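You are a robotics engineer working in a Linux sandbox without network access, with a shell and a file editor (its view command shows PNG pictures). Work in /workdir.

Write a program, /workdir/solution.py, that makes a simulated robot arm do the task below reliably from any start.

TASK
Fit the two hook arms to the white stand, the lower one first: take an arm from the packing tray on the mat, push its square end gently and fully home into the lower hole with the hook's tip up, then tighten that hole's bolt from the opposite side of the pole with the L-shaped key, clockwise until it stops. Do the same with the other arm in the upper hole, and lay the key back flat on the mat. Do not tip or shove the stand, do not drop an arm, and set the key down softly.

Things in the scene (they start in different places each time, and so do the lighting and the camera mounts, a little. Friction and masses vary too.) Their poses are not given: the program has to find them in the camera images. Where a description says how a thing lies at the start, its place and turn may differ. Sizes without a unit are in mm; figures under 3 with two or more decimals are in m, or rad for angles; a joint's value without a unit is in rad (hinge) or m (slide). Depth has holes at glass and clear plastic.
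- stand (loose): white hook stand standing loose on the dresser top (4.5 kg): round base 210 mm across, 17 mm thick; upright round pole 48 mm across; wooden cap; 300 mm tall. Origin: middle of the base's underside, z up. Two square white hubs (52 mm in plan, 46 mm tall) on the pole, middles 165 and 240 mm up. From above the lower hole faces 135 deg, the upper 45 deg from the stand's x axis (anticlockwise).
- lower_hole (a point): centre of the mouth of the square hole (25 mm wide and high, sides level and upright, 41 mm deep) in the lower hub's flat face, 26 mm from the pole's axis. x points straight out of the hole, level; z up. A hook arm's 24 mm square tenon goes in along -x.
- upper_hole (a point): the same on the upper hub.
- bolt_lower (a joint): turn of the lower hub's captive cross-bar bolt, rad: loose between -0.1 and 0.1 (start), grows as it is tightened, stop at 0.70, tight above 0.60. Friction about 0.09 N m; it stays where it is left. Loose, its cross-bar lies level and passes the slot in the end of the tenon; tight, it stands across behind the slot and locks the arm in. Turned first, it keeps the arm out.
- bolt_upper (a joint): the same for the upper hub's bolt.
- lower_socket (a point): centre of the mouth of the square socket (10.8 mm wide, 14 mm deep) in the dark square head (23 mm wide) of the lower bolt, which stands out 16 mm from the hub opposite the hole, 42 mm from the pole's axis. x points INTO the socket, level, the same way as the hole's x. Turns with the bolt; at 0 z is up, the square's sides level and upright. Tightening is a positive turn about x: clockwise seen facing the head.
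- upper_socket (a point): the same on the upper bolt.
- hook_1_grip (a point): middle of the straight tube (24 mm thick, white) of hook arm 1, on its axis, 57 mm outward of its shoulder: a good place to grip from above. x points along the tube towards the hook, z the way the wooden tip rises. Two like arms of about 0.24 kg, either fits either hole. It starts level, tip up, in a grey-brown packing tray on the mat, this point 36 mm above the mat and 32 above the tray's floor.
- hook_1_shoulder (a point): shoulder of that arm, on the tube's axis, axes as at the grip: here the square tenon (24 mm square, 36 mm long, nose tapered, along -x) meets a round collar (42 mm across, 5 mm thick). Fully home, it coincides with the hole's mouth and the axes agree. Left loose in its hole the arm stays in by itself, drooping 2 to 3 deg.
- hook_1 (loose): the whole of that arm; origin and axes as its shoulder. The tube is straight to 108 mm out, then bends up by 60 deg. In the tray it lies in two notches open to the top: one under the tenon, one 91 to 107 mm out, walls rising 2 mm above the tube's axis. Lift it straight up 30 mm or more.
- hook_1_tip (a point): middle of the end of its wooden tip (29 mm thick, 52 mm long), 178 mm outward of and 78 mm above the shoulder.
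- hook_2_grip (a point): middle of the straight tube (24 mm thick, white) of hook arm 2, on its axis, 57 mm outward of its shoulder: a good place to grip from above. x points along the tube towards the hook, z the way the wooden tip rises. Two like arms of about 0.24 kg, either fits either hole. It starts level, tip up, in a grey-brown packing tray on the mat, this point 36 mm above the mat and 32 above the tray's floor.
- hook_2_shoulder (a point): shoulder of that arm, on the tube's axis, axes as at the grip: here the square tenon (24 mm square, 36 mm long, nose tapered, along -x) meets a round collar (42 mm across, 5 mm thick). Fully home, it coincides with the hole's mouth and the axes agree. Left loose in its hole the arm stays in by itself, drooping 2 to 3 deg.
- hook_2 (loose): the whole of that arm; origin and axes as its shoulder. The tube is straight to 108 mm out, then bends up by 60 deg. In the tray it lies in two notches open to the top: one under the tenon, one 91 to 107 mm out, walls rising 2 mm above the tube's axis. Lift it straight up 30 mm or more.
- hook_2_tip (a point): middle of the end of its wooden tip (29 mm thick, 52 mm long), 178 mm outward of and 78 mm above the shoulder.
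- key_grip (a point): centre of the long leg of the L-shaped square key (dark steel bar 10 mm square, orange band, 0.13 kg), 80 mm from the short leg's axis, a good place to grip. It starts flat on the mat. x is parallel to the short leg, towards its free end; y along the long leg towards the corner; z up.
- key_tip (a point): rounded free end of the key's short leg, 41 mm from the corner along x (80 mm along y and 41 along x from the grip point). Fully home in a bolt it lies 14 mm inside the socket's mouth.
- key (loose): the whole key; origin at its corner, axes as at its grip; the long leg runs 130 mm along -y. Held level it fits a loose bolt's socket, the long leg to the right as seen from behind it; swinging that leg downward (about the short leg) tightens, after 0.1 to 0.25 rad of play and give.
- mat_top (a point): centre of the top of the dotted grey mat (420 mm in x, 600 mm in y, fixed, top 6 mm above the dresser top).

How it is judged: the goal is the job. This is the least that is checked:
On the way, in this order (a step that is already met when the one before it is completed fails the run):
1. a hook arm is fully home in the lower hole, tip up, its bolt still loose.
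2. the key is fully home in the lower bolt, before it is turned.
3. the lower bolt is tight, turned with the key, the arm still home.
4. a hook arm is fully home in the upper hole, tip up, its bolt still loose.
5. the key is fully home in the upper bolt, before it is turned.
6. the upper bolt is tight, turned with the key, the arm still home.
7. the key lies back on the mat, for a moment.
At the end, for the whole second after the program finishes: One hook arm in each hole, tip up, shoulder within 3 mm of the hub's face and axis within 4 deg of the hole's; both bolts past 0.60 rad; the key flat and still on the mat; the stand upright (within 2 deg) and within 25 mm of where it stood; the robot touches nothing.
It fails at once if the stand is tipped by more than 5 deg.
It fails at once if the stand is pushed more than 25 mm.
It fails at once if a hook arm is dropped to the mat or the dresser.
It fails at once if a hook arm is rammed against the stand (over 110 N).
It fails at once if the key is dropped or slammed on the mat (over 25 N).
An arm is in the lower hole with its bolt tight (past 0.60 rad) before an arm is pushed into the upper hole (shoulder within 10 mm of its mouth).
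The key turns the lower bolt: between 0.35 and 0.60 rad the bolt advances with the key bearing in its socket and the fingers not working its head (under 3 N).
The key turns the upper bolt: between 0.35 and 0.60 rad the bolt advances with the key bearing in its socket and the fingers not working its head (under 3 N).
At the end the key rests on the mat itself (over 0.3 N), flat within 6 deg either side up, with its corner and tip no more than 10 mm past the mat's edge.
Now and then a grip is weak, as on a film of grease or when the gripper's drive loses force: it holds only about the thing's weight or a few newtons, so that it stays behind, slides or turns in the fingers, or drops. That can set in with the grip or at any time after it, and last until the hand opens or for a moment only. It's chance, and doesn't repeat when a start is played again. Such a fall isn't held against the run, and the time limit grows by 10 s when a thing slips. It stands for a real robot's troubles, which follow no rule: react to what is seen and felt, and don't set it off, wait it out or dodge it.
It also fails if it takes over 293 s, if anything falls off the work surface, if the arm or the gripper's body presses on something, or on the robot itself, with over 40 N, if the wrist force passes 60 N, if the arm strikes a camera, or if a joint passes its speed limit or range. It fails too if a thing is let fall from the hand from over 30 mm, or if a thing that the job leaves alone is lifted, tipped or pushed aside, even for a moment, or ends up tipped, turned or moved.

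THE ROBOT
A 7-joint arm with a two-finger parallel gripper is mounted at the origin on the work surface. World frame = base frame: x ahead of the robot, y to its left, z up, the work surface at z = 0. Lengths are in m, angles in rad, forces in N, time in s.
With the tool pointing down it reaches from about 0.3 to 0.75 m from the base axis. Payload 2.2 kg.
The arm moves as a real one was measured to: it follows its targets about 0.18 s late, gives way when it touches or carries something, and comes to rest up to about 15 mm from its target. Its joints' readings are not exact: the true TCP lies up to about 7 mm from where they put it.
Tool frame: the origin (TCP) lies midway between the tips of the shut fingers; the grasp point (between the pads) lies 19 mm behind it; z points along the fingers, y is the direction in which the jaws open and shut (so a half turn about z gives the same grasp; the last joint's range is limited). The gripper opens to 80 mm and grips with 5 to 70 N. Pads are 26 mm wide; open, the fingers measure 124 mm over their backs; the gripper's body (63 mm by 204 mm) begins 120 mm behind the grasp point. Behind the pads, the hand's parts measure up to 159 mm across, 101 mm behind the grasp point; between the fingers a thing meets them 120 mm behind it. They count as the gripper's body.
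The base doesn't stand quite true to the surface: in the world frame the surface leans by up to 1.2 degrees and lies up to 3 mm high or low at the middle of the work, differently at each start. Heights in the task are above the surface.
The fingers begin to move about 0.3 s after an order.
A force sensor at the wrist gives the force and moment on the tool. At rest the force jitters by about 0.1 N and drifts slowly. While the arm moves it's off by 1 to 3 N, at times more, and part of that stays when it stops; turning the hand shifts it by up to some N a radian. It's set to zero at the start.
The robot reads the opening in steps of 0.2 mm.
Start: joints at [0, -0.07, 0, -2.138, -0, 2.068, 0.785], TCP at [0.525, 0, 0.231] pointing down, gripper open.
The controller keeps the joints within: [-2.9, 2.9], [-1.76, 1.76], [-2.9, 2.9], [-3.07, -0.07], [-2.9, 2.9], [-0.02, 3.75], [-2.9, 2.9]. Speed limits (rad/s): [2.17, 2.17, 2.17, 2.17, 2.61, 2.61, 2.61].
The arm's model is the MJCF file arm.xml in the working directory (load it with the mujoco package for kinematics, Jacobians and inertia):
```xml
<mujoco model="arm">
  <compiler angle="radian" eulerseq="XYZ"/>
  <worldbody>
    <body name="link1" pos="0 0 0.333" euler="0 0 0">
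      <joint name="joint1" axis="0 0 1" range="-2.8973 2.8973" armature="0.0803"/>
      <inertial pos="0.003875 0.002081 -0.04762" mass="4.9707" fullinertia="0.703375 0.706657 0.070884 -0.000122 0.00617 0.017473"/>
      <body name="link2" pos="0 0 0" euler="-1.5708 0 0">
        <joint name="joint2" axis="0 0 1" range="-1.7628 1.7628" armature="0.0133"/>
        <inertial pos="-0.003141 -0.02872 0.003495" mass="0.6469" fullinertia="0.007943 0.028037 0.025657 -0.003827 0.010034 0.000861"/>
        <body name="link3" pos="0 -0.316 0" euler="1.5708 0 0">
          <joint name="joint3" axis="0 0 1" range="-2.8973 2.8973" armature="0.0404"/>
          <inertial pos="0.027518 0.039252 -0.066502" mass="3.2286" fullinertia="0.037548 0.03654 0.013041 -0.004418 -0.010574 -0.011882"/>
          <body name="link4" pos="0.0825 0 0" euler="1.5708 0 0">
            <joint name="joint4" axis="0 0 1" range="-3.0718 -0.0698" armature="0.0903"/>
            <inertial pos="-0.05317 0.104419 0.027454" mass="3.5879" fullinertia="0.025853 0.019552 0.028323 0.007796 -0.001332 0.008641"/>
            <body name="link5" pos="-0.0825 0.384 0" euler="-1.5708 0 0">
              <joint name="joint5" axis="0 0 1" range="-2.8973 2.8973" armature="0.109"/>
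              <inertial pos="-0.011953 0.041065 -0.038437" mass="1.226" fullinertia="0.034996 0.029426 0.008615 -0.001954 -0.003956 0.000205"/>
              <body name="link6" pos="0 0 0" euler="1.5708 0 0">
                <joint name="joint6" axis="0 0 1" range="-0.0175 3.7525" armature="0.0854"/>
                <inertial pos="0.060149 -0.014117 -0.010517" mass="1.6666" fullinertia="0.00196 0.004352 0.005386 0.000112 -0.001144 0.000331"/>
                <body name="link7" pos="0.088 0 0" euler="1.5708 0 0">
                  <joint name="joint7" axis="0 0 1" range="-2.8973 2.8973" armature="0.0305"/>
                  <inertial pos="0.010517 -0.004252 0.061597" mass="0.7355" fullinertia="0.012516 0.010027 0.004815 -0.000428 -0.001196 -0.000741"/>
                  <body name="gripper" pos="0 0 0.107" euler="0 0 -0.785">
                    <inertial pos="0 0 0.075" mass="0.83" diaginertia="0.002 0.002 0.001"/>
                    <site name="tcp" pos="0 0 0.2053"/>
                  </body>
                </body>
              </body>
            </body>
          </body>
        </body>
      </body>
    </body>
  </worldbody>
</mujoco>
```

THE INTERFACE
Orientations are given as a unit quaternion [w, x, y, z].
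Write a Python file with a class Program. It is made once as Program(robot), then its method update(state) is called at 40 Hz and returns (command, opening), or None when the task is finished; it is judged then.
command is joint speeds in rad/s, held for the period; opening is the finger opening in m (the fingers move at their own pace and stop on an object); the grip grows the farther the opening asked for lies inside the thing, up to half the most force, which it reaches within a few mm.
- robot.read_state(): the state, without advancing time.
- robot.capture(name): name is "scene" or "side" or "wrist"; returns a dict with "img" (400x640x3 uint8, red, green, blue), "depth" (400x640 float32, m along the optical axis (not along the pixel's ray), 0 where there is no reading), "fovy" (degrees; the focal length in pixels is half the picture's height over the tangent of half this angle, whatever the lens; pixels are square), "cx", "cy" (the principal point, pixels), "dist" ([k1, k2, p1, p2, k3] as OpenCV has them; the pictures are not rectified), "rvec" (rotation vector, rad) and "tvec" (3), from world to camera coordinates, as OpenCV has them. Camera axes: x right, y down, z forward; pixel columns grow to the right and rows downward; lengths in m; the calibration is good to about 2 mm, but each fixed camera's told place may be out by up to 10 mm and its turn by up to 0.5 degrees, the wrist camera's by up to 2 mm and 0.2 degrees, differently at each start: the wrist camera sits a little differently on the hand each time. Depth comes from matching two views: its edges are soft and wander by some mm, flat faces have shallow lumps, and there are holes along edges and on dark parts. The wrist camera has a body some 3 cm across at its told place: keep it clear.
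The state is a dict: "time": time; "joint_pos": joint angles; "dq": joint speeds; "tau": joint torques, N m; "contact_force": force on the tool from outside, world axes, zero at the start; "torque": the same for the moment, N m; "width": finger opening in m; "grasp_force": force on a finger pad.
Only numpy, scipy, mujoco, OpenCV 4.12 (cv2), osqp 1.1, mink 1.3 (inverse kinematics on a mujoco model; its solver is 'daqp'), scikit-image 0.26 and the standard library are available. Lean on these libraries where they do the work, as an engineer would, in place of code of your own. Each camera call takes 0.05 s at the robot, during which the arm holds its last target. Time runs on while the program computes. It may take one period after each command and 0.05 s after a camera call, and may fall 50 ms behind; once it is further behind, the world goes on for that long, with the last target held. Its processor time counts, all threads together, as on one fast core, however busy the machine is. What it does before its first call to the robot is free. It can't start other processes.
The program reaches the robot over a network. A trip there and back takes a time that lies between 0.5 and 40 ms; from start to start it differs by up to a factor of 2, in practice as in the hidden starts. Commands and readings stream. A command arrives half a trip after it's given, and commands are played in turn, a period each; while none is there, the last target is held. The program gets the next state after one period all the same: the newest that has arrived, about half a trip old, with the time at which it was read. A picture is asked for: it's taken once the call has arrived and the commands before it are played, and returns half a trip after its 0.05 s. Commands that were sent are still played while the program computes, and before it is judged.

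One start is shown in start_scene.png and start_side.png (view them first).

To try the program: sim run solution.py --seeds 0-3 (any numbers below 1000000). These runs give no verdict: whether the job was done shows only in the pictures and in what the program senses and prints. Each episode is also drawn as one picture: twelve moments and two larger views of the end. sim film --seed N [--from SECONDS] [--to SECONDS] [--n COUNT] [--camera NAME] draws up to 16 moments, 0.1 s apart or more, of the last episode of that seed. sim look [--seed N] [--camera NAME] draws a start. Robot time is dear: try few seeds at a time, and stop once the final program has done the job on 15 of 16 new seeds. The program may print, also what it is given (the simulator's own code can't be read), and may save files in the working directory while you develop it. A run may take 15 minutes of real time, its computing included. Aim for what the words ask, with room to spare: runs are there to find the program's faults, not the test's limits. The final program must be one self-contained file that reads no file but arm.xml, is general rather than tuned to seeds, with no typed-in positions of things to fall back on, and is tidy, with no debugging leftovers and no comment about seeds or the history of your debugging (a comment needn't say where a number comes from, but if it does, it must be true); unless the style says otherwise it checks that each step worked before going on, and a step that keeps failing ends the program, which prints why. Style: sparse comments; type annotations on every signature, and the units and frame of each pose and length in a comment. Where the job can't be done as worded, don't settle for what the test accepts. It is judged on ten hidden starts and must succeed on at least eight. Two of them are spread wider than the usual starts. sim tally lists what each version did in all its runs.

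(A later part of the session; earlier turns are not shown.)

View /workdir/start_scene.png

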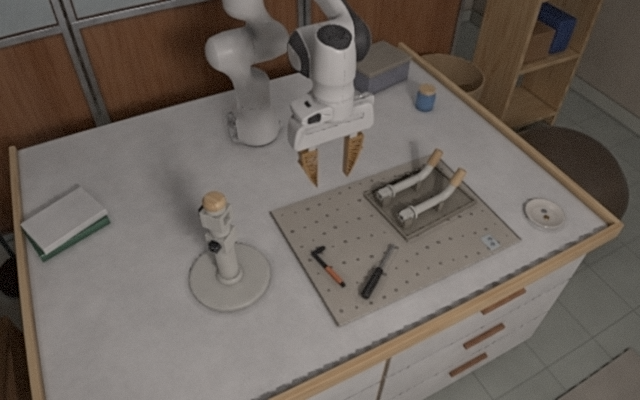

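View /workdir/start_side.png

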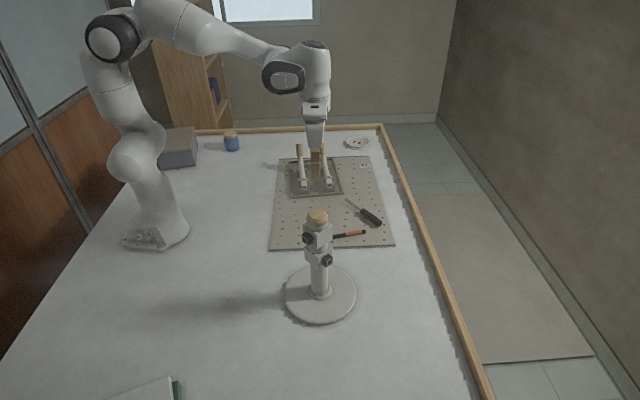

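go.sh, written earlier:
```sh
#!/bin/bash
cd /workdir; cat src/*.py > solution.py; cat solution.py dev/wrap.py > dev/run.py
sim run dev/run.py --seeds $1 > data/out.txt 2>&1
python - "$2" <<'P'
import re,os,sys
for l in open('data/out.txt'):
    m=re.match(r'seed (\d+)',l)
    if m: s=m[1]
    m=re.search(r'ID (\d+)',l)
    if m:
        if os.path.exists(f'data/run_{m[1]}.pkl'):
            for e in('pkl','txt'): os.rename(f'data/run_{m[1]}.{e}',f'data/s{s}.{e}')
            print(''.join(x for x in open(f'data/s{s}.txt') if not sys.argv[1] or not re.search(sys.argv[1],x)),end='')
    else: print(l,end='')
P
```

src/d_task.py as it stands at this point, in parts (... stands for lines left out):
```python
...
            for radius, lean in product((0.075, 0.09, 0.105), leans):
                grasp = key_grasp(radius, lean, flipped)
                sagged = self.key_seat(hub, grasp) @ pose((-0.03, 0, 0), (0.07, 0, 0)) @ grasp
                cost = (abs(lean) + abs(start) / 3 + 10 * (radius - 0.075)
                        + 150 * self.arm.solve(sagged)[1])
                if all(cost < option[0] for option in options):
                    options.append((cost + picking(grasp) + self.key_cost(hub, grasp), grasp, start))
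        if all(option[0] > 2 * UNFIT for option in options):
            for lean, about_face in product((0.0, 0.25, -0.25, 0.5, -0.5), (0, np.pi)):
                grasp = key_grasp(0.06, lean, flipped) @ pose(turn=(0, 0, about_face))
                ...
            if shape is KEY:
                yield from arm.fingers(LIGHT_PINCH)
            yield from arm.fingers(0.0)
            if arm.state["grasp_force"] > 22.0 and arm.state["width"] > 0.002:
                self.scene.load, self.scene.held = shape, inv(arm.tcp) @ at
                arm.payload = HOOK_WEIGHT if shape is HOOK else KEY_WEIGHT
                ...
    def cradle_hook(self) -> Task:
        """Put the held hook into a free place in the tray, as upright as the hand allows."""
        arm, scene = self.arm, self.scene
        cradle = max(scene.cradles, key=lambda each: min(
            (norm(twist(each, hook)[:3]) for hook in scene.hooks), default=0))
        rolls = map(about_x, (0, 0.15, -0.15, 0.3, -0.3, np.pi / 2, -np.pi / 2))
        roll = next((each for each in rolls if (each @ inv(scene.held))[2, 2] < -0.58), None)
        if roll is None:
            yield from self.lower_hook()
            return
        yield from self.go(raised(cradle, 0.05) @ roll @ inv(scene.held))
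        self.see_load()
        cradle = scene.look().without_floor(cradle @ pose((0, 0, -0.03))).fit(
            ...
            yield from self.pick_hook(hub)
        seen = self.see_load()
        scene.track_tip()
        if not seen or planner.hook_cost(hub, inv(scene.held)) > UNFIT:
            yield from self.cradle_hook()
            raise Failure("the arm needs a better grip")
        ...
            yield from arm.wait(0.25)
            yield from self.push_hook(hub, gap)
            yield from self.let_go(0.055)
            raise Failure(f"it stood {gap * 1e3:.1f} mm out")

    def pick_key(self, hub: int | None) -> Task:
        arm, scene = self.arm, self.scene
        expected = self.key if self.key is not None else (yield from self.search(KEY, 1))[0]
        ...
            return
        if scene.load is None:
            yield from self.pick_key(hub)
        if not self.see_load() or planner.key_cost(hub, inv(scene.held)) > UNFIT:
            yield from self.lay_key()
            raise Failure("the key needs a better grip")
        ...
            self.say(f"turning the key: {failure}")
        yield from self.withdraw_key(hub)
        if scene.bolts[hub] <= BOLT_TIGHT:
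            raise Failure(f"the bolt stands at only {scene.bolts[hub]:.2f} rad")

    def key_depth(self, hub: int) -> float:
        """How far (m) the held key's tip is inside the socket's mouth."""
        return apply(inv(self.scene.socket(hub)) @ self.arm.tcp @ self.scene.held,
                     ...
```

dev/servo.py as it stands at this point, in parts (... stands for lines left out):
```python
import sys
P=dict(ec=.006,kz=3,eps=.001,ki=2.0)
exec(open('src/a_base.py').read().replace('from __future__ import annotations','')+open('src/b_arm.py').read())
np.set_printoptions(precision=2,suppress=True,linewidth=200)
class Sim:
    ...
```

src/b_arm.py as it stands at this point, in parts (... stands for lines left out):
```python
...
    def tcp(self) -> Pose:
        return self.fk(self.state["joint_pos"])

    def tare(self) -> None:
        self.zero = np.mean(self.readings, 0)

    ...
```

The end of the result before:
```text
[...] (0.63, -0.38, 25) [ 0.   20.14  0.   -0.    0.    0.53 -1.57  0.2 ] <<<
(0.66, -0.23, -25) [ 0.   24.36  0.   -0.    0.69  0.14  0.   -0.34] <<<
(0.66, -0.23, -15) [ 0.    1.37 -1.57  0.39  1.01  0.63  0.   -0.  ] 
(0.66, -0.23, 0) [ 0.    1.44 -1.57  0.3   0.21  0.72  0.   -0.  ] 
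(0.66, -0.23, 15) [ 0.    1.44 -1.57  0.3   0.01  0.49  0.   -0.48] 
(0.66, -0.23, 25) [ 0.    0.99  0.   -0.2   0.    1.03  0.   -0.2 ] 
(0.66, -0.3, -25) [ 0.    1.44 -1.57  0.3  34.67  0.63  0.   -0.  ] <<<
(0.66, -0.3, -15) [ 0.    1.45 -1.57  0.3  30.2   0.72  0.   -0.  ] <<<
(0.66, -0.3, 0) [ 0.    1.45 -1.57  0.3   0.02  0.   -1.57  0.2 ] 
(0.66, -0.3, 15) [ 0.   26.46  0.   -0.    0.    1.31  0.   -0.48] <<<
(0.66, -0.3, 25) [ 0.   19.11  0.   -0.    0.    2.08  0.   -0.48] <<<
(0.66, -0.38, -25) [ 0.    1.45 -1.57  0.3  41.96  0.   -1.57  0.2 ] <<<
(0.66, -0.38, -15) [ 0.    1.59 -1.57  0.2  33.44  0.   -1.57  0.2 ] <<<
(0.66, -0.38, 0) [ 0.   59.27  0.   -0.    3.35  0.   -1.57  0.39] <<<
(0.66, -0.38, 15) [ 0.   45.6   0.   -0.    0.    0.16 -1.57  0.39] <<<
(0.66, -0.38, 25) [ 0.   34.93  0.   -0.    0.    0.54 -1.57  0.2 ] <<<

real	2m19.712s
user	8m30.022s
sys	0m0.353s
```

```bash
cd /workdir && cp src/d_task.py /tmp/d.py && sed -i 's|abs(start) / 3|3 * start|' src/d_task.py && dev/go.sh 4,5 'find|fingers 0|held|collar'; cp /tmp/d.py src/d_task.py; cat src/*.py > solution.py
```

```text
seed 4: ran (147.97 s, 10.99 s of it while the program computed)
  peaks (forces smoothed over 0.04 s; joint_speed as a share of its limit): {'wrist_N': 7.25, 'joint_speed': 0.62}
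  printed:
   0.0 [1]    . route top 0.37 room 193 q [ 0.2  -0.13  0.   -1.86 -0.    1.73  0.78]
   1.9 [4]    . route top 0.37 room 81 q [-0.58  0.09  0.   -1.59 -0.    1.69  0.21]
   5.0 [5]    . STAND [ 581.7 -290.7    4.    -0.8    0.2  -14.9]
   5.0 [5]    . place 65 [537.5  50.6  14.5  -0.2   0.3  89.6]
   5.0 [5]    . GRASP hook z [-0.3   0.   -0.96] cost 0.00
   5.0 [5]    . route top 0.37 room 39 q [-0.07  0.56  0.83 -1.9  -0.67  1.95 -2.77]
  14.9 [9]    . route top 0.15 room 45 q [-0.23 -0.07 -0.   -2.44 -0.42  2.53  1.93]
  27.0 [14]    . press True 44.7 F -5.9 of 6.2
  29.4 [15] fitting the lower arm: ok
  29.4 [16]    . SEAT [ 1.3 -0.9 -0.2 -0.4  3.  -0.5]
  29.4 [16] checking that the lower arm is home: ok
  29.4 [16]    . GRASP key z [ 0.    0.3  -0.96] r -0.075 cost 1.46
  29.4 [16]    . route top 0.22 room 14 q [ 0.07  0.66  0.   -1.52  0.02  1.88 -2.28]
  40.4 [17]    . press True 4.4 F -2.1 of 2.2
  43.8 [18]    . route top 0.39 room 39 q [-1.03  0.54  0.15 -1.71  1.34  1.92  1.73]
  49.9 [19]    . BOLT 0.000 key [-23.5  -5.2   7.6 -90.3  -2.   -1.6] F [ 0.58  1.02 -0.54]
  56.4 [20]    . press True 24.1 F -4.5 of 4.5
  56.7 [21]    . BOLT 0.005 key [ 14.7   0.2  -0.5 -90.5   2.3   1. ] F [-3.76 -0.45  0.42]
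  56.7 [21]    . SWING 0.91 [-4.29  0.   -3.43] [2.79 1.  ]
  61.3 [22]    . BOLT 0.695 key [ 14.5   0.5   0.7 -37.6  -0.9   0.9] F [-1.41 -0.55  2.24]
  64.0 [22]    . press False 29.9 F 0.2 of 0.7
  64.3 [23]    . BOLT 0.680 key [-18.5   0.9  -3.7 -48.1  -0.1  -0.6] F [ 0.2  -0.28 -0.21]
  64.3 [23] tightening the lower bolt: ok
  64.3 [24]    . route top 0.25 room 19 q [ 0.07  0.67  0.   -1.5   0.02  1.87 -2.29]
  73.4 [25]    . press True 10.4 F -1.9 of 1.9
  77.2 [26]    . LAID [-0.8 -0.9 -3.2 -0.6 -1.   0.6]
  77.2 [26] laying the key back: ok
  77.2 [26]    . GRASP hook z [ 0.  0. -1.] cost 0.23
  77.2 [26]    . route top 0.15 room 47 q [ 0.75  0.47 -0.31 -1.86  0.18  2.3   2.77]
  87.8 [30]    . route top 0.22 room 46 q [ 0.37  1.05 -1.3  -1.07  0.96  1.57  2.77]
  98.0 [34]    . press True 52.6 F -6.3 of 6.5
 100.4 [35] fitting the upper arm: ok
 101.6 [36]    . SEAT [ 1.3  0.3 -0.5 -0.1  2.8  0.5]
 101.6 [36] checking that the upper arm is home: ok
 101.6 [36]    . GRASP key z [ 0.    0.2  -0.98] r -0.075 cost 0.00
 101.6 [36]    . route top 0.39 room 5 q [ 0.07  0.57  0.   -1.69  0.03  2.07 -2.31]
 111.9 [37]    . press True 4.0 F -2.6 of 2.7
 115.3 [38]    . route top 0.39 room 50 q [-0.36 -0.29 -0.   -2.65 -2.15  2.3   0.13]
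 120.8 [39]    . BOLT 0.000 key [-24.8  -1.8   3.8 -91.   -2.3  -0.2] F [-0.34  0.33 -0.66]
 126.8 [40]    . press True 23.2 F -4.5 of 4.7
 127.2 [41]    . BOLT 0.000 key [ 14.4   0.3  -0.3 -89.6   1.    1.2] F [-3.25  0.99 -0.45]
 127.2 [41]    . SWING 0.89 [-2.13  0.   -3.45] [0. 1.]
 131.6 [42]    . BOLT 0.700 key [ 14.6   0.4   0.8 -38.8   0.4   1.2] F [-3.76 -0.86  1.37]
 134.0 [42]    . press False 31.8 F -0.4 of 0.7
 134.3 [43]    . BOLT 0.695 key [-16.1  -1.2   0.6 -47.4   1.3  -0.6] F [ 0.26 -0.71  0.01]
 134.3 [43] tightening the upper bolt: ok
 134.3 [44]    . route top 0.32 room 24 q [ 0.08  0.57  0.   -1.69  0.02  2.06 -2.29]
 142.2 [45]    . press True 10.0 F -1.6 of 1.7
 145.9 [46]    . LAID [-0.9 -0.3 -2.7 -0.5 -0.7  0.4]
 145.9 [46] laying the key back: ok
 145.9 [46] done
seed 5: ran (146.67 s, 11.14 s of it while the program computed)
  peaks (forces smoothed over 0.04 s; joint_speed as a share of its limit): {'wrist_N': 7.2, 'joint_speed': 0.62}
  printed:
   0.0 [1]    . route top 0.37 room 176 q [ 0.2  -0.13  0.   -1.86 -0.    1.73  0.78]
   1.9 [4]    . route top 0.37 room 83 q [-0.53  0.1   0.   -1.58 -0.    1.68  0.26]
   5.1 [5]    . STAND [ 605.9 -263.6   -4.3    0.4   -0.3   -8.6]
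   5.1 [5]    . place 30 [546.9   1.6  11.1   0.2  -1.1  81.2]
   5.1 [5]    . GRASP hook z [-0.3   0.   -0.96] cost 0.00
   5.1 [5]    . route top 0.37 room 39 q [-0.35  0.57  0.92 -1.95 -0.75  1.98 -2.77]
  14.3 [9]    . route top 0.15 room 46 q [-0.21 -0.06 -0.   -2.46 -0.38  2.59  1.81]
  25.2 [13]    . press True 44.6 F -5.7 of 5.9
  27.6 [14] fitting the lower arm: ok
  27.6 [15]    . SEAT [ 1.8 -0.6 -0.  -0.6  2.9 -0. ]
  27.6 [15] checking that the lower arm is home: ok
  27.6 [15]    . GRASP key z [ 0.    0.3  -0.96] r -0.075 cost 1.44
  27.6 [15]    . route top 0.22 room 14 q [-0.04  0.55  0.   -1.72  0.06  1.98 -2.28]
  38.6 [16]    . press True 5.1 F -2.5 of 2.6
  42.1 [17]    . route top 0.39 room 39 q [-0.86  0.64  0.   -1.56  1.37  1.79  1.75]
  47.9 [18]    . BOLT 0.035 key [-25.6  -5.8   7.6 -90.4  -1.7  -0.8] F [ 0.53  1.15 -1.68]
  54.0 [19]    . press True 23.6 F -4.3 of 4.3
  54.3 [20]    . BOLT 0.035 key [ 14.9   0.4  -0.5 -88.3   1.4   1.1] F [-3.25 -0.64  0.55]
  54.3 [20]    . SWING 0.87 [-3.51  0.   -3.72] [2.4 1. ]
  58.8 [21]    . BOLT 0.690 key [ 14.7   0.4   0.9 -37.5  -1.2   0.1] F [-1.33 -0.44  3.07]
  61.6 [21]    . press False 30.7 F -0.2 of 1.0
  61.9 [22]    . BOLT 0.685 key [-18.3  -0.2  -3.  -48.6  -0.3  -0.8] F [ 0.34 -0.81  0.52]
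  61.9 [22] tightening the lower bolt: ok
  61.9 [23]    . route top 0.24 room 22 q [-0.04  0.68  0.   -1.5   0.05  1.89 -2.27]
  71.1 [24]    . press True 9.3 F -2.3 of 2.3
  74.8 [25]    . LAID [-0.7 -0.1 -2.2 -0.3 -0.9  0.3]
  74.8 [25] laying the key back: ok
  74.8 [25]    . GRASP hook z [-0.1  0.  -1. ] cost 0.19
  74.8 [25]    . route top 0.15 room 44 q [ 0.73  0.52 -0.46 -1.81  0.17  2.25  2.77]
  85.5 [29]    . route top 0.22 room 47 q [ 0.33  1.11 -1.29 -0.89  0.95  1.47  2.77]
  95.0 [33]    . press True 45.1 F -6.5 of 6.8
  97.4 [34] fitting the upper arm: ok
  98.4 [35]    . SEAT [ 0.7  0.1  0.  -0.5  2.8  0.8]
  98.4 [35] checking that the upper arm is home: ok
  98.4 [35]    . GRASP key z [ 0.    0.2  -0.98] r -0.075 cost 0.00
  98.4 [35]    . route top 0.39 room 17 q [-0.04  0.58  0.   -1.68  0.06  2.08 -2.28]
 109.0 [36]    . press True 4.4 F -2.6 of 2.8
 112.5 [37]    . route top 0.39 room 40 q [-0.39 -0.25  0.   -2.61 -2.31  2.4   0.23]
 118.0 [38]    . BOLT 0.070 key [-25.2  -0.8   5.1 -90.6  -2.1  -0.7] F [-0.54  2.21 -2.24]
 124.3 [39]    . press True 22.8 F -4.8 of 5.1
 124.7 [40]    . BOLT 0.070 key [ 14.4   0.4   0.3 -85.8   1.3   1.7] F [-3.33  1.37 -0.31]
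 124.7 [40]    . SWING 0.83 [-1.84  0.   -3.83] [0. 1.]
 128.8 [41]    . BOLT 0.675 key [ 14.5   0.6   0.8 -37.9   0.2   2.2] F [-3.13  0.44  2.83]
 128.8 [41]    . SWING 0.08 [-2.02  0.   -3.71] [0. 1.]
 130.0 [42]    . BOLT 0.680 key [ 14.5   0.6   0.8 -34.1   0.    2.5] F [-3.32 -0.17  3.63]
 132.7 [42]    . press False 31.4 F -0.4 of 1.0
 133.0 [43]    . BOLT 0.700 key [-16.1  -1.4   0.8 -46.2   1.3   0.5] F [ 0.13 -0.72  0.79]
 133.0 [43] tightening the upper bolt: ok
 133.0 [44]    . route top 0.39 room 39 q [-0.03  0.58  0.   -1.67  0.04  2.06 -2.25]
 140.8 [45]    . press True 8.8 F -1.9 of 1.9
 144.6 [46]    . LAID [-0.4  0.  -2.  -0.4 -1.3 -0.7]
 144.6 [46] laying the key back: ok
 144.6 [46] done
seed 4 drawn, picture: /workdir/pics/film_38_4.png
seed 5 drawn, picture: /workdir/pics/film_38_5.png
2 run
```

```bash
cd /workdir && python - <<'E'
exec(open('dev/rep.py').read())
rep('src/b_arm.py','''    def tare(self)''','''    @property
    def firm(self) -> bool:
        """Whether the shut fingers hold something with their usual force."""
        return self.state["grasp_force"] > 22.0 and self.state["width"] > 0.002

    def tare(self)''')
rep('src/d_task.py','''if arm.state["grasp_force"] > 22.0 and arm.state["width"] > 0.002:''','if arm.firm:',
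'if not seen or planner.hook_cost(hub, inv(scene.held)) > UNFIT:','if not (seen and arm.firm) or planner.hook_cost(hub, inv(scene.held)) > UNFIT:',
'if not self.see_load() or planner.key_cost(hub, inv(scene.held)) > UNFIT:','if not (self.see_load() and arm.firm) or planner.key_cost(hub, inv(scene.held)) > UNFIT:',
'''        cradle = max(scene.cradles, key=lambda each: min(
            (norm(twist(each, hook)[:3]) for hook in scene.hooks), default=0))
''','''        below = [each for each in scene.cradles
                 if norm(twist(each, arm.tcp @ scene.held)[:2]) < 0.02]
        free = [each for each in (*below, *scene.cradles)
                if all(norm(twist(each, hook)[:3]) > 0.04 for hook in scene.hooks)]
''','''        if roll is None:
            yield from self.lower_hook()
            return
        yield from self.go(raised(cradle, 0.05)''','''        if roll is None or not free:
            yield from self.lower_hook()
            return
        cradle = free[0]
        yield from self.go(raised(cradle, 0.05)''',
'''            raise Failure(f"it stood {gap * 1e3:.1f} mm out")
''','''            raise Failure(f"it stood {gap * 1e3:.1f} mm out")
        self.say(f"the shoulder stands {gap * 1e3:.1f} mm from the hub")
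''','''            raise Failure(f"the bolt stands at only {scene.bolts[hub]:.2f} rad")
''','''            raise Failure(f"the bolt stands at only {scene.bolts[hub]:.2f} rad")
        self.say(f"the bolt stands at {scene.bolts[hub]:.2f} rad")
''','''                    options.append((cost + picking(grasp) + self.key_cost(hub, grasp), grasp, start))
''','''                    cost += picking(grasp) + self.key_cost(hub, grasp)
                    options.append((cost, grasp, start))
''')
E
cat > dev/inspect.txt <<'E'
_run=_P.run
def run2(s):
    yield from _run(s)
    sc=s.scene; s.arm.opening=.08
    for hub in(0,1):
        yield from s.go(sc.hole(hub)@pose((.035,0,0))@hook_grasp(.3-.2*hub)@pose((0,0,-.05)))
        v=sc.look(); sc.track_stand(v,hub)
        h=v.fit(HOOK,sc.hole(hub)@pose(turn=(0,.04,0)),(0.005,0.001,0.001,0.02,0.05,0.02),gate=.006)
        note(f"FINAL {fmt(inv(sc.hole(hub))@h)} stand {fmt(sc.stand)}")
_P.run=run2
E
dev/go.sh 100-107 'route|find|fingers 0|held|collar|press|place' dev/inspect.txt
```

```text
seed 100: ran (209.55 s, 15.64 s of it while the program computed)
  peaks (forces smoothed over 0.04 s; joint_speed as a share of its limit): {'wrist_N': 9.21, 'joint_speed': 0.63}
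  printed:
   5.2 [5]    . STAND [ 607.9 -305.9   -0.5   -0.8    0.    -9.7]
   5.2 [5]    . GRASP hook z [-0.3   0.   -0.96] cost 0.00
  28.6 [14] fitting the lower arm: ok
  28.6 [15] the shoulder stands 1.0 mm from the hub
  28.6 [15]    . SEAT [ 1.  -0.4  0.6 -0.3  3.  -0.4]
  28.6 [15] checking that the lower arm is home: ok
  28.6 [15]    . GRASP key z [ 0.   -0.2  -0.98] r -0.105 cost 1.62
  50.1 [18]    . BOLT 0.075 key [-20.8  -5.7   5.7  -0.3  -0.6   0.4] F [-0.06  0.84 -1.34]
  57.9 [21]    . BOLT 0.060 key [14.4 -0.   1.4  4.6 -0.7  1.7] F [-2.88  0.28  0.09]
  57.9 [21]    . SWING 0.82 [ 1.65  0.   -4.38] [1.97 0.3 ]
  62.3 [22]    . SLIP [ -0.6 -14.7  54.   31.4  -5.5  -0.8] [0.92 0.  ] w 9.2 g 4
  62.3 [22]    . BOLT 0.715 key [14.  -0.7  1.4 50.3 -6.  -0.1] F [ 0.23 -0.04  3.64]
  66.4 [23]    . SLIP [ 2.6 -0.7 -8.8 -4.9  1.5 -1.5] [0.96 0.  ] w 7.3 g 35
  66.4 [23]    . BOLT 0.715 key [-14.9   8.8  -4.6  42.9  -3.9  -0.8] F [ 0.4   0.09 -0.52]
  66.4 [23] the bolt stands at 0.72 rad
  66.4 [23] tightening the lower bolt: ok
  79.6 [26] laying the key back: the key is not where it was expected
  83.8 [27]    . GRASP key z [ 0. -0. -1.] r -0.060 cost 60.40
 102.9 [31]    . LAID [ 0.9 -2.2 -0.6 -0.4 -1.4 -0.3]
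 102.9 [31] laying the key back: ok
 102.9 [31]    . GRASP hook z [ 0.  0. -1.] cost 0.17
 126.6 [40] fitting the upper arm: ok
 127.8 [41] the shoulder stands 0.8 mm from the hub
 127.8 [41]    . SEAT [ 0.8  0.   0.7 -0.   2.8  0.9]
 127.8 [41] checking that the upper arm is home: ok
 127.8 [41]    . GRASP key z [ 0. -0. -1.] r -0.075 cost 0.63
 146.8 [44]    . BOLT 0.075 key [-21.    1.5   7.7  -0.3   0.4  -0.3] F [ 0.47 -0.43 -1.11]
 152.5 [46]    . BOLT 0.060 key [14.2 -0.4  1.2  4.5 -0.7  1. ] F [-2.89  0.69  0.49]
 152.5 [46]    . SWING 0.82 [-0.   0.  -4.5] [0.66 0.2 ]
 157.0 [47]    . SLIP [ -1.1 -11.5  42.1  33.3  -5.8  -0.3] [0.75 0.  ] w 9.2 g 5
 157.0 [47]    . BOLT 0.645 key [13.8 -0.2  1.7 47.1 -6.4 -0. ] F [-0.42 -0.36  3.26]
 157.0 [47]    . SWING 0.08 [ 3.54  0.   -6.96] [0. 1.]
 158.3 [48]    . BOLT 0.700 key [12.9 -0.5  1.9 52.5 -5.7  0. ] F [-0.56  0.08  0.63]
 161.5 [49]    . BOLT 0.700 key [-15.5  -1.1   2.3  45.4  -1.9   0.4] F [0.11 0.13 0.06]
 161.5 [49] the bolt stands at 0.70 rad
 161.5 [49] tightening the upper bolt: ok
 174.5 [52] laying the key back: the key is not where it was expected
 178.8 [53]    . GRASP key z [ 0. -0. -1.] r -0.060 cost 109.06
 198.1 [57]    . LAID [ 0.8 -1.6 -0.6 -0.3 -1.4 -0.3]
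 198.1 [57] laying the key back: ok
 203.1 [58] FINAL [ 1.1 -0.2  0.7 -0.2  3.1 -0.5] stand [ 608.7 -297.4    1.2   -0.4    0.1   -8.7]
 207.2 [59] FINAL [ 0.9 -0.1  0.7 -0.1  2.9  0.3] stand [ 608.2 -296.7   -1.    -1.     0.5   -9.1]
 207.2 [59] done
seed 101: ran (171.56 s, 10.99 s of it while the program computed)
  peaks (forces smoothed over 0.04 s; joint_speed as a share of its limit): {'wrist_N': 11.92, 'joint_speed': 0.62}
  printed:
   5.1 [5]    . STAND [ 608.1 -271.6    6.6   -1.1   -1.5    4.2]
   5.1 [5]    . GRASP key z [ 0. -0. -1.] r -0.060 cost 2.50
  25.5 [9]    . LAID [-0.8 -0.9 -2.3 -0.4 -1.3  1.3]
  25.5 [9]    . GRASP hook z [-0.39  0.   -0.92] cost 0.00
  46.9 [18] fitting the lower arm: ok
  46.9 [19] the shoulder stands 0.9 mm from the hub
  46.9 [19]    . SEAT [ 0.9 -0.2 -0.6 -0.8  2.7 -0.5]
  46.9 [19] checking that the lower arm is home: ok
  46.9 [19]    . GRASP key z [ 0. -0. -1.] r -0.075 cost 0.61
  64.9 [22]    . BOLT 0.070 key [-22.2  -8.2   4.3  -0.2   0.3  -1. ] F [-0.24 -1.39 -1.28]
  72.7 [25]    . BOLT 0.070 key [15.2 -0.2  0.5  3.6 -0.1  1.5] F [-2.61  0.53 -0.42]
  72.7 [25]    . SWING 0.84 [-0.   0.  -5.5] [0.54 0.4 ]
  77.2 [26]    . SLIP [-0.3 -8.  34.3 27.2 -5.  -0.7] [0.56 0.  ] w 9.2 g 4
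  77.2 [26]    . BOLT 0.705 key [14.9 -0.1  0.2 50.2 -5.1 -0.8] F [ 0.08 -0.76  2.62]
  81.1 [27]    . BOLT 0.700 key [-16.9   5.1  -2.7  44.3  -3.8  -0.7] F [0.07 0.23 0.02]
  81.1 [27] the bolt stands at 0.70 rad
  81.1 [27] tightening the lower bolt: ok
  95.1 [30]    . LAID [ 1.2 -0.6 -1.4  0.1 -0.4 -0.6]
  95.1 [30] laying the key back: ok
  95.1 [30]    . GRASP hook z [-0.3   0.   -0.96] cost 0.08
 116.5 [39] fitting the upper arm: ok
 116.5 [40] the shoulder stands 1.9 mm from the hub
 116.5 [40]    . SEAT [ 1.9  0.3 -1.5 -0.4  2.7  1. ]
 116.5 [40] checking that the upper arm is home: ok
 116.5 [40]    . GRASP key z [ 0. -0. -1.] r -0.075 cost 0.63
 134.3 [43]    . BOLT 0.075 key [-18.5  -3.7   8.3  -0.5  -0.5  -0.6] F [-0.39  0.53 -1.44]
 139.9 [45]    . BOLT 0.065 key [14.5  0.3  0.3  4.2 -0.5  0.8] F [-2.42  0.91 -0.25]
 139.9 [45]    . SWING 0.83 [-0.   0.  -5.5] [0.58 0.3 ]
 144.4 [46]    . SLIP [-0.1 -9.6 36.8 29.4 -5.3 -0.8] [0.57 0.  ] w 9.2 g 5
 144.4 [46]    . BOLT 0.665 key [14.4 -0.3  0.3 47.9 -5.5 -0.4] F [-0.45 -1.64  1.49]
 144.4 [46]    . SWING 0.08 [ 2.29  0.   -7.29] [0.06 0.3 ]
 145.4 [47]    . BOLT 0.710 key [14.1 -0.6  0.4 51.2 -6.5 -0.6] F [-0.57 -2.4   1.49]
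 147.8 [47]    . WEAK True 13.2 w 7.5
 147.8 [47]    . WEAK False 35.1 w 5.6
 148.6 [48]    . SLIP [ -0.3  -2.9 -14.4 -10.6   5.9  -0.5] [0.49 0.  ] w 5.4 g 35
 148.6 [48]    . BOLT 0.715 key [-15.6   5.8  -9.9  38.1  -0.7   0.5] F [ 0.2   0.24 -0.09]
 148.6 [48] the bolt stands at 0.72 rad
 148.6 [48] tightening the upper bolt: ok
 161.6 [51]    . LAID [ 0.7 -0.5 -1.2 -0.1  0.3 -0.1]
 161.6 [51] laying the key back: ok
 166.2 [52] FINAL [ 0.9 -0.  -0.6 -0.5  2.7 -0.3] stand [ 610.8 -265.2    7.5   -1.    -1.6    5. ]
 169.4 [53] FINAL [ 1.9  0.3 -1.4 -0.4  2.6  0.7] stand [ 613.8 -269.5    6.6   -1.    -1.8    3.6]
 169.4 [53] done
seed 102: ran (156.87 s, 11.26 s of it while the program computed)
  peaks (forces smoothed over 0.04 s; joint_speed as a share of its limit): {'wrist_N': 13.49, 'joint_speed': 0.62}
  printed:
   5.3 [5]    . STAND [ 536.5 -323.6   -6.9    0.    -0.4  -16.6]
   5.3 [5]    . GRASP hook z [-0.3   0.   -0.96] cost 0.00
  30.0 [14] fitting the lower arm: ok
  30.0 [15] the shoulder stands 1.2 mm from the hub
  30.0 [15]    . SEAT [ 1.2 -0.8  0.6 -0.4  2.9 -0.2]
  30.0 [15] checking that the lower arm is home: ok
  30.0 [15]    . GRASP key z [ 0. -0. -1.] r -0.075 cost 0.74
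  48.9 [18]    . BOLT 0.045 key [-24.4 -11.4   4.5  -0.3  -0.4  -1.1] F [ 0.06  0.11 -1.02]
  56.1 [20]    . BOLT 0.045 key [14.6  0.2  0.6  3.  -0.3  2.8] F [-2.5  -0.61  0.06]
  56.1 [20]    . SWING 0.85 [-0.   0.  -3.5] [0.65 0.4 ]
  60.9 [21]    . SLIP [-0.4 -7.  33.  26.6 -7.9 -2. ] [0.53 0.  ] w 9.2 g 6
  60.9 [21]    . BOLT 0.700 key [13.6 -0.6  1.  49.4 -7.6 -0.8] F [ 0.   -0.06  3.84]
  64.2 [22]    . BOLT 0.715 key [-16.1   2.9  -1.9  42.   -8.3  -2.5] F [ 0.34  0.24 -0.31]
  64.2 [22] the bolt stands at 0.72 rad
  64.2 [22] tightening the lower bolt: ok
  77.8 [25]    . LAID [ 0.2 -0.9  0.7 -0.  -0.7 -1.4]
  77.8 [25] laying the key back: ok
  77.8 [25]    . GRASP hook z [-0.2   0.   -0.98] cost 0.21
  89.2 [29]    . WEAK True 19.2 w 20.7
  89.4 [29]    . WEAK False 35.1 w 19.6
  99.8 [34] fitting the upper arm: ok
 100.7 [35] the shoulder stands 0.9 mm from the hub
 100.7 [35]    . SEAT [ 0.9  0.6  0.7 -0.3  2.8  1.2]
 100.7 [35] checking that the upper arm is home: ok
 100.7 [35]    . GRASP key z [ 0. -0. -1.] r -0.075 cost 0.41
 119.0 [38]    . BOLT 0.025 key [-21.3  -2.9   6.9  -0.3   0.3  -0.4] F [-0.19  0.01 -1.59]
 124.8 [40]    . BOLT 0.030 key [14.5  0.4  1.2  1.9 -0.5  3.7] F [-3.07 -0.15  0.44]
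 124.8 [40]    . SWING 0.87 [-0.08  0.   -3.52] [0.53 0.4 ]
 129.4 [41]    . SLIP [-0.9 -5.8 31.1 24.9 -8.6 -1.7] [0.4 0. ] w 9.2 g 7
 129.4 [41]    . BOLT 0.650 key [13.8 -0.2  1.3 46.8 -8.8  0.3] F [-1.17 -0.31  3.8 ]
 129.4 [41]    . SWING 0.08 [ 4.4   0.   -4.75] [0. 1.]
 130.7 [42]    . BOLT 0.690 key [ 13.5  -0.8   1.4  50.7 -10.1  -0.6] F [-1.34 -0.58  3.31]
 133.8 [43]    . BOLT 0.715 key [-12.4  -1.3   1.4  42.9  -7.6  -1.2] F [0.07 0.22 0.13]
 133.8 [43] the bolt stands at 0.72 rad
 133.8 [43] tightening the upper bolt: ok
 146.1 [46]    . LAID [-0.5 -0.5  0.7 -0.  -0.7 -1.3]
 146.1 [46] laying the key back: ok
 151.2 [47] FINAL [ 1.5 -0.5  0.7 -0.2  2.8 -0.6] stand [ 540.3 -319.2   -4.3    0.2   -0.4  -15.6]
 154.6 [48] FINAL [ 1.1  0.6  0.6 -0.1  2.8  1.4] stand [ 537.  -323.4   -5.2   -0.1   -0.3  -17. ]
 154.6 [48] done
seed 103: ran (184.02 s, 10.97 s of it while the program computed)
  peaks (forces smoothed over 0.04 s; joint_speed as a share of its limit): {'wrist_N': 6.51, 'joint_speed': 0.62}
  printed:
   5.4 [5]    . STAND [ 536.3 -339.4   -0.3   -0.5   -0.9   -2. ]
   5.4 [5]    . GRASP hook z [-0.3   0.   -0.96] cost 0.00
  30.1 [14] fitting the lower arm: ok
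  30.1 [15] the shoulder stands 1.6 mm from the hub
  30.1 [15]    . SEAT [ 1.6 -0.1 -0.2  0.1  2.7  0.6]
  30.1 [15] checking that the lower arm is home: ok
  30.1 [15]    . GRASP key z [ 0. -0. -1.] r -0.075 cost 0.39
  49.3 [18]    . BOLT -0.060 key [-30.2  -3.    5.7  -0.3   0.7  -1.6] F [-0.3   0.22 -1.63]
  56.3 [20]    . BOLT -0.055 key [14.5  0.3  0.4 -3.6 -0.2  3.4] F [-2.67 -0.12  0.07]
  56.3 [20]    . SWING 0.96 [-0.  0. -5.] [0.37 0.7 ]
  61.6 [21]    . SLIP [ 0.7 -3.  17.1 12.3 -5.2 -0.8] [0.47 0.  ] w 9.2 g 6
  61.6 [21]    . BOLT 0.695 key [14.5  0.9 -1.4 47.8 -5.7  1.1] F [-1.53 -2.64  0.79]
  63.2 [21]    . WEAK True 4.5 w 9.0
  64.2 [21]    . WEAK False 23.6 w 5.2
  65.0 [22]    . BOLT 0.715 key [-14.1   4.8 -10.   47.9  -4.   -1.3] F [ 0.07 -0.25  0.34]
  65.0 [22] the bolt stands at 0.72 rad
  65.0 [22] tightening the lower bolt: ok
  79.0 [25]    . LAID [-0.3 -1.5 -0.1 -0.3 -0.5 -0.4]
  79.0 [25] laying the key back: ok
  79.0 [25]    . GRASP hook z [-0.3   0.   -0.96] cost 0.07
 102.0 [34] fitting the upper arm: ok
 102.0 [35] the shoulder stands 1.4 mm from the hub
 102.0 [35]    . SEAT [ 1.4 -0.2 -0.5  0.6  2.7  0.7]
 102.0 [35] checking that the upper arm is home: ok
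 102.0 [35]    . GRASP key z [ 0.   -0.48 -0.88] r -0.075 cost 0.00
 133.9 [38]    . BOLT -0.015 key [-24.   -1.9   1.8   0.3   0.   -0.6] F [ 0.89  0.42 -1.2 ]
 139.4 [40]    . BOLT -0.020 key [14.2  1.2  0.  -0.9 -0.1  4.4] F [-1.75 -0.82  0.21]
 139.4 [40]    . SWING 0.92 [ 5.03  0.   -4.99] [0.14 0.85]
 143.9 [41]    . BOLT 0.670 key [14.1  0.2  1.2 47.6 -4.6  2.5] F [-2.77 -2.75 -0.24]
 143.9 [41]    . SWING 0.08 [ 5.63  0.   -5.35] [0. 1.]
 144.8 [42]    . BOLT 0.705 key [14.2 -0.2  1.  51.8 -5.6  1. ] F [-2.1  -3.38  0.74]
 147.5 [43]    . BOLT 0.700 key [-13.2   4.3  -5.5  39.1  -1.4  -0.2] F [-0.04 -0.03  0.57]
 147.5 [43] the bolt stands at 0.70 rad
 147.5 [43] tightening the upper bolt: ok
 168.2 [46]    . LAID [-0.8 -0.9  0.   0.1 -0.  -0.1]
 168.2 [46] laying the key back: ok
 178.7 [47] FINAL [ 1.3 -0.2 -0.  -0.2  2.8 -0.3] stand [ 538.  -333.     1.2   -0.4   -0.9   -0.9]
 181.7 [48] FINAL [ 1.2 -0.1 -0.4  0.   2.7  0.3] stand [ 540.7 -333.2   -0.4   -0.5   -1.1   -1.8]
 181.7 [48] done
seed 104: ran (172.36 s, 13.94 s of it while the program computed)
  peaks (forces smoothed over 0.04 s; joint_speed as a share of its limit): {'wrist_N': 17.26, 'joint_speed': 0.67}
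  printed:
   5.3 [5]    . STAND [ 597.1 -327.7   -3.7   -0.2   -0.   -20.4]
   5.3 [5]    . GRASP hook z [-0.3   0.   -0.96] cost 0.00
  28.7 [14] fitting the lower arm: ok
  28.7 [15] the shoulder stands 1.4 mm from the hub
  28.7 [15]    . SEAT [ 1.4 -0.5  0.7 -0.5  3.1  0.5]
  28.7 [15] checking that the lower arm is home: ok
  28.7 [15]    . GRASP key z [ 0.    0.3  -0.96] r -0.075 cost 1.45
  51.0 [18]    . BOLT 0.105 key [-23.7  -4.    6.  -90.4  -1.5  -1.5] F [-0.38 -0.31 -1.3 ]
  57.8 [20]    . BOLT 0.095 key [ 14.7   0.5   0.1 -84.5   1.4   0.3] F [-3.5  -0.55  0.51]
  57.8 [20]    . SWING 0.80 [-3.55  0.   -3.75] [1.78 1.  ]
  62.0 [21]    . BOLT 0.685 key [ 14.    0.5   1.3 -38.8  -1.    0.4] F [-1.79 -0.66  3.28]
  64.9 [22]    . BOLT 0.690 key [-18.9   1.6  -5.4 -48.4  -0.5  -0.2] F [0.21 0.41 0.02]
  64.9 [22] the bolt stands at 0.69 rad
  64.9 [22] tightening the lower bolt: ok
  78.9 [25]    . LAID [-0.5  0.1 -1.8 -0.2 -1.   0.5]
  78.9 [25] laying the key back: ok
  78.9 [25]    . GRASP hook z [ 0.2   0.   -0.98] cost 0.34
 107.1 [35] fitting the upper arm: ok
 108.8 [36] the shoulder stands 2.2 mm from the hub
 108.8 [36]    . SEAT [ 2.2  0.3  0.4 -0.   2.5  0.4]
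 108.8 [36] checking that the upper arm is home: ok
 108.8 [36]    . GRASP key z [ 0. -0. -1.] r -0.075 cost 0.54
 125.9 [39]    . BOLT 0.005 key [-24.    1.3  -1.9   0.6   0.1  -0.6] F [ 0.78  0.33 -1.23]
 131.2 [41]    . BOLT 0.000 key [14.2  0.1  1.5  0.8 -1.1  1.2] F [-3.02  0.46  1.02]
 131.2 [41]    . SWING 0.89 [-0.   0.  -4.5] [0.53 0.4 ]
 135.9 [42]    . SLIP [-0.2 -7.2 33.5 26.1 -5.  -0.5] [0.6 0. ] w 9.2 g 5
 135.9 [42]    . BOLT 0.650 key [13.8 -0.2  1.9 47.3 -6.2  0.2] F [-0.46 -0.57  2.68]
 135.9 [42]    . SWING 0.08 [ 2.72  0.   -6.31] [0.05 0.4 ]
 136.9 [43]    . BOLT 0.695 key [13.7 -0.4  1.8 50.8 -7.2 -0.3] F [-0.46 -1.31  3.12]
 140.2 [44]    . BOLT 0.705 key [-17.   -0.6   1.9  43.8  -4.2   0.2] F [-0.05  0.11  0.08]
 140.2 [44] the bolt stands at 0.71 rad
 140.2 [44] tightening the upper bolt: ok
 160.5 [47]    . LAID [-0.8 -1.1  1.3 -0.1 -1.2 -1.1]
 160.5 [47] laying the key back: ok
 170.2 [48] FINAL [ 1.5 -0.3  0.8 -0.4  3.  -0.2] stand [ 598.4 -319.9   -1.9    0.     0.1  -19.8]
 170.2 [48] giving up: a pose is out of the arm's reach
seed 105: ran (151.94 s, 10.5 s of it while the program computed)
  peaks (forces smoothed over 0.04 s; joint_speed as a share of its limit): {'wrist_N': 7.24, 'joint_speed': 0.62}
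  printed:
   5.2 [5]    . STAND [ 561.9 -292.2    6.6   -0.6    0.    -6.4]
   5.2 [5]    . GRASP hook z [-0.3   0.   -0.96] cost 0.00
  27.2 [14] fitting the lower arm: ok
  27.2 [15] the shoulder stands 1.1 mm from the hub
  27.2 [15]    . SEAT [ 1.1 -0.6 -0.6 -0.9  2.8  0.2]
  27.2 [15] checking that the lower arm is home: ok
  27.2 [15]    . GRASP key z [ 0. -0. -1.] r -0.075 cost 0.67
  45.5 [18]    . BOLT -0.040 key [-22.8 -10.5   4.9  -0.4   0.1  -1.3] F [-0.26 -0.42 -1.26]
  51.7 [20]    . BOLT -0.025 key [14.7 -0.1  0.1 -2.4  0.2  0.7] F [-2.21  0.08 -0.55]
  51.7 [20]    . SWING 0.94 [-0.  0. -5.] [0.63 0.4 ]
  56.6 [21]    . SLIP [ -0.3 -10.1  38.5  30.7  -6.2  -0.7] [0.6 0. ] w 9.2 g 4
  56.6 [21]    . BOLT 0.710 key [14.3 -0.5  0.3 50.  -5.9 -1.2] F [ 0.8  -0.83  3.27]
  59.8 [22]    . BOLT 0.725 key [-18.8   0.3  -1.2  45.2  -4.6  -0.4] F [-0.12 -0.32 -0.18]
  59.8 [22] the bolt stands at 0.73 rad
  59.8 [22] tightening the lower bolt: ok
  65.7 [24]    . SLIP [ -0.9  -1.8 -10.5  -7.6   3.4  -0.4] [0.5  0.01] w 5.2 g 35
  74.1 [25]    . LAID [-0.4  0.4 -0.7 -0.3 -1.5 -0.7]
  74.1 [25] laying the key back: ok
  74.1 [25]    . GRASP hook z [-0.3   0.   -0.96] cost 0.17
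  97.2 [34] fitting the upper arm: ok
  97.2 [35] the shoulder stands 1.1 mm from the hub
  97.2 [35]    . SEAT [ 1.1  0.2 -1.  -0.6  2.8  0.6]
  97.2 [35] checking that the upper arm is home: ok
  97.2 [35]    . GRASP key z [ 0.   -0.34 -0.94] r -0.075 cost 0.14
 115.4 [38]    . BOLT -0.060 key [-20.   -5.9   5.   -0.3  -0.1  -0.8] F [ 0.31  1.17 -1.22]
 121.2 [40]    . BOLT -0.055 key [14.5  1.   0.1 -3.6 -0.4  4.5] F [-2.25 -0.33  0.07]
 121.2 [40]    . SWING 0.96 [ 2.66  0.   -4.84] [0.14 0.85]
 125.9 [41]    . BOLT 0.690 key [14.5  0.1  0.6 47.6 -5.2  2. ] F [-2.35 -2.96  0.71]
 128.6 [42]    . BOLT 0.695 key [-14.6   2.6  -5.8  37.8  -1.1   1.4] F [ 0.16 -0.84  0.09]
 128.6 [42] the bolt stands at 0.70 rad
 128.6 [42] tightening the upper bolt: ok
 141.5 [45]    . LAID [-0.4 -0.7 -1.  -0.4 -1.8 -0.7]
 141.5 [45] laying the key back: ok
 146.6 [46] FINAL [ 1.3 -0.4 -0.6 -0.4  2.7 -0.4] stand [ 565.2 -287.1    8.2   -0.6   -0.    -5.9]
 149.7 [47] FINAL [ 1.4  0.4 -0.9 -0.3  2.7  0.6] stand [ 564.2 -293.2    7.3   -0.9   -0.    -7.2]
 149.7 [47] done
seed 106: ran (150.97 s, 9.22 s of it while the program computed)
  peaks (forces smoothed over 0.04 s; joint_speed as a share of its limit): {'wrist_N': 7.17, 'joint_speed': 0.62}
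  printed:
   5.0 [5]    . STAND [ 522.1 -271.4   -0.7    0.3   -1.2   -7.6]
   5.0 [5]    . GRASP hook z [-0.3   0.   -0.96] cost 0.00
  28.3 [14] fitting the lower arm: ok
  28.3 [15] the shoulder stands 1.7 mm from the hub
  28.3 [15]    . SEAT [ 1.7 -0.4  0.1 -0.5  2.8 -0. ]
  28.3 [15] checking that the lower arm is home: ok
  28.3 [15]    . GRASP key z [ 0. -0. -1.] r -0.075 cost 0.38
  46.3 [18]    . BOLT -0.090 key [-25.4  -9.9   6.5  -0.3  -0.1  -1.3] F [-0.27 -0.4  -1.23]
  52.4 [20]    . BOLT -0.090 key [14.2  0.   0.4 -5.4  0.2  0.8] F [-2.63  0.31 -0.47]
  52.4 [20]    . SWING 0.99 [-0.  0. -5.] [0.33 0.85]
  57.2 [21]    . SLIP [ 0.6 -1.  10.7  7.9 -4.6 -0.2] [0.48 0.  ] w 7.5 g 35
  57.2 [21]    . BOLT 0.700 key [14.2 -0.4  0.8 51.  -4.7 -2.1] F [-0.54 -4.94  2.07]
  60.1 [22]    . BOLT 0.720 key [-18.5   8.7  -4.7  39.9  -3.2  -1.2] F [ 0.24 -0.06 -0.31]
  60.1 [22] the bolt stands at 0.72 rad
  60.1 [22] tightening the lower bolt: ok
  73.3 [25]    . LAID [-0.6 -0.8 -0.4 -0.2 -0.6  0. ]
  73.3 [25] laying the key back: ok
  73.3 [25]    . GRASP hook z [-0.3   0.   -0.96] cost 0.18
  95.5 [34] fitting the upper arm: ok
  95.5 [35] the shoulder stands 1.2 mm from the hub
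  95.5 [35]    . SEAT [ 1.2  0.3 -0.1 -0.2  2.8  0.5]
  95.5 [35] checking that the upper arm is home: ok
  95.5 [35]    . GRASP key z [ 0.   -0.2  -0.98] r -0.075 cost 0.14
 113.1 [38]    . BOLT -0.110 key [-20.3  -5.5   4.7  -0.7  -0.4   0.1] F [-0.54  1.04 -1.4 ]
 120.3 [41]    . BOLT -0.100 key [14.   0.2  0.6 -6.2 -0.6  1.1] F [-3.47  0.32  0.21]
 120.3 [41]    . SWING 1.01 [ 1.61  0.   -4.46] [0.15 0.85]
 125.8 [42]    . BOLT 0.690 key [14.  -0.1  1.3 47.8 -4.5  1.6] F [-1.88 -2.05 -0.52]
 128.9 [43]    . BOLT 0.700 key [-15.   -0.   -0.8  42.   -1.5   0.9] F [ 0.01 -0.14 -0.15]
 128.9 [43] the bolt stands at 0.70 rad
 128.9 [43] tightening the upper bolt: ok
 141.2 [46]    . LAID [-0.2 -1.  -0.1 -0.2 -0.9 -0.4]
 141.2 [46] laying the key back: ok
 145.6 [47] FINAL [ 1.4  0.   0.3 -0.4  3.  -0.3] stand [ 525.3 -266.2    1.1    0.5   -1.3   -7.2]
 148.7 [48] FINAL [ 1.1  0.1  0.2 -0.3  2.9  0.3] stand [ 525.  -273.3    0.3   -0.1   -1.3   -7.6]
 148.7 [48] done
seed 107: ran (159.12 s, 11.24 s of it while the program computed)
  peaks (forces smoothed over 0.04 s; joint_speed as a share of its limit): {'wrist_N': 7.12, 'joint_speed': 0.62}
  printed:
   5.3 [5]    . STAND [ 562.2 -328.1    3.4   -1.    -0.2   -1.2]
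   5.3 [5]    . GRASP hook z [-0.3   0.   -0.96] cost 0.00
  31.2 [15] fitting the lower arm: ok
  31.2 [16] the shoulder stands 0.9 mm from the hub
  31.2 [16]    . SEAT [ 0.9 -0.3 -0.2 -0.1  2.8 -0.2]
  31.2 [16] checking that the lower arm is home: ok
  31.2 [16]    . GRASP key z [ 0. -0. -1.] r -0.075 cost 0.50
  49.1 [19]    . BOLT 0.045 key [-25.   -8.2   5.4  -0.6   0.   -0.8] F [ 0.14  0.53 -0.97]
  56.8 [22]    . BOLT 0.045 key [14.8  0.1  0.3  2.2  0.   3. ] F [-2.14 -0.26 -0.08]
  56.8 [22]    . SWING 0.86 [-0.   0.  -4.5] [0.45 0.55]
  61.4 [23]    . SLIP [-0.1 -4.3 26.1 20.3 -6.7 -1.1] [0.46 0.  ] w 9.2 g 5
  61.4 [23]    . BOLT 0.700 key [14.2 -0.5  0.7 50.  -6.4  0.1] F [-0.83 -1.43  2.5 ]
  65.7 [24]    . BOLT 0.705 key [-14.1  12.1  -2.   43.2  -5.1  -1.3] F [-0.07 -0.04  0.01]
  65.7 [24] the bolt stands at 0.71 rad
  65.7 [24] tightening the lower bolt: ok
  79.8 [27]    . LAID [-0.9 -0.7 -0.5  0.1 -0.1 -0.1]
  79.8 [27] laying the key back: ok
  79.8 [27]    . GRASP hook z [-0.3   0.   -0.96] cost 0.08
 102.9 [37] fitting the upper arm: ok
 102.9 [38] the shoulder stands 1.2 mm from the hub
 102.9 [38]    . SEAT [ 1.2 -0.1 -0.4 -0.1  2.9  0.1]
 102.9 [38] checking that the upper arm is home: ok
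 102.9 [38]    . GRASP key z [ 0. -0. -1.] r -0.075 cost 0.63
 121.4 [41]    . BOLT 0.075 key [-20.1  -6.9   8.7  -0.5  -0.    0.1] F [ 0.33 -0.18 -1.38]
 127.1 [43]    . BOLT 0.090 key [14.9  0.2  0.4  4.4 -0.6  2.7] F [-1.99  0.07  0.25]
 127.1 [43]    . SWING 0.82 [-0.   0.  -4.5] [0.58 0.3 ]
 131.5 [44]    . SLIP [-0.4 -8.4 35.7 28.6 -7.7 -1.4] [0.58 0.  ] w 9.2 g 5
 131.5 [44]    . BOLT 0.655 key [14.2 -0.3  0.9 47.3 -7.7  0.4] F [-0.75 -1.13  2.71]
 131.5 [44]    . SWING 0.08 [ 3.43  0.   -6.02] [0.06 0.3 ]
 132.5 [45]    . BOLT 0.695 key [14.2 -0.5  1.1 50.7 -8.9 -0.3] F [-0.95 -2.04  2.44]
 135.9 [46]    . SLIP [ 2.2 -0.5 -7.9 -3.5  3.1 -1.7] [0.52 0.  ] w 3.8 g 35
 135.9 [46]    . BOLT 0.700 key [-14.   -0.1  -1.1  44.7  -5.1  -0.5] F [0.33 0.01 0.07]
 135.9 [46] the bolt stands at 0.70 rad
 135.9 [46] tightening the upper bolt: ok
 148.8 [49]    . LAID [-0.6 -1.1  0.2  0.2 -0.1 -0.2]
 148.8 [49] laying the key back: ok
 153.8 [50] FINAL [ 1.2 -0.4 -0.1 -0.1  2.7 -1.2] stand [ 565.4 -323.3    5.3   -0.9   -0.2    0.2]
 156.9 [51] FINAL [ 1.1 -0.1 -0.3  0.1  2.8  0.4] stand [ 565.3 -328.6    3.7   -1.2   -0.2   -1.4]
 156.9 [51] done
seed 100 drawn, picture: /workdir/pics/film_46_100.png
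seed 101 drawn, picture: /workdir/pics/film_46_101.png
seed 102 drawn, picture: /workdir/pics/film_46_102.png
seed 103 drawn, picture: /workdir/pics/film_46_103.png
seed 104 drawn, picture: /workdir/pics/film_46_104.png
seed 105 drawn, picture: /workdir/pics/film_46_105.png
seed 106 drawn, picture: /workdir/pics/film_46_106.png
seed 107 drawn, picture: /workdir/pics/film_46_107.png
8 run
```

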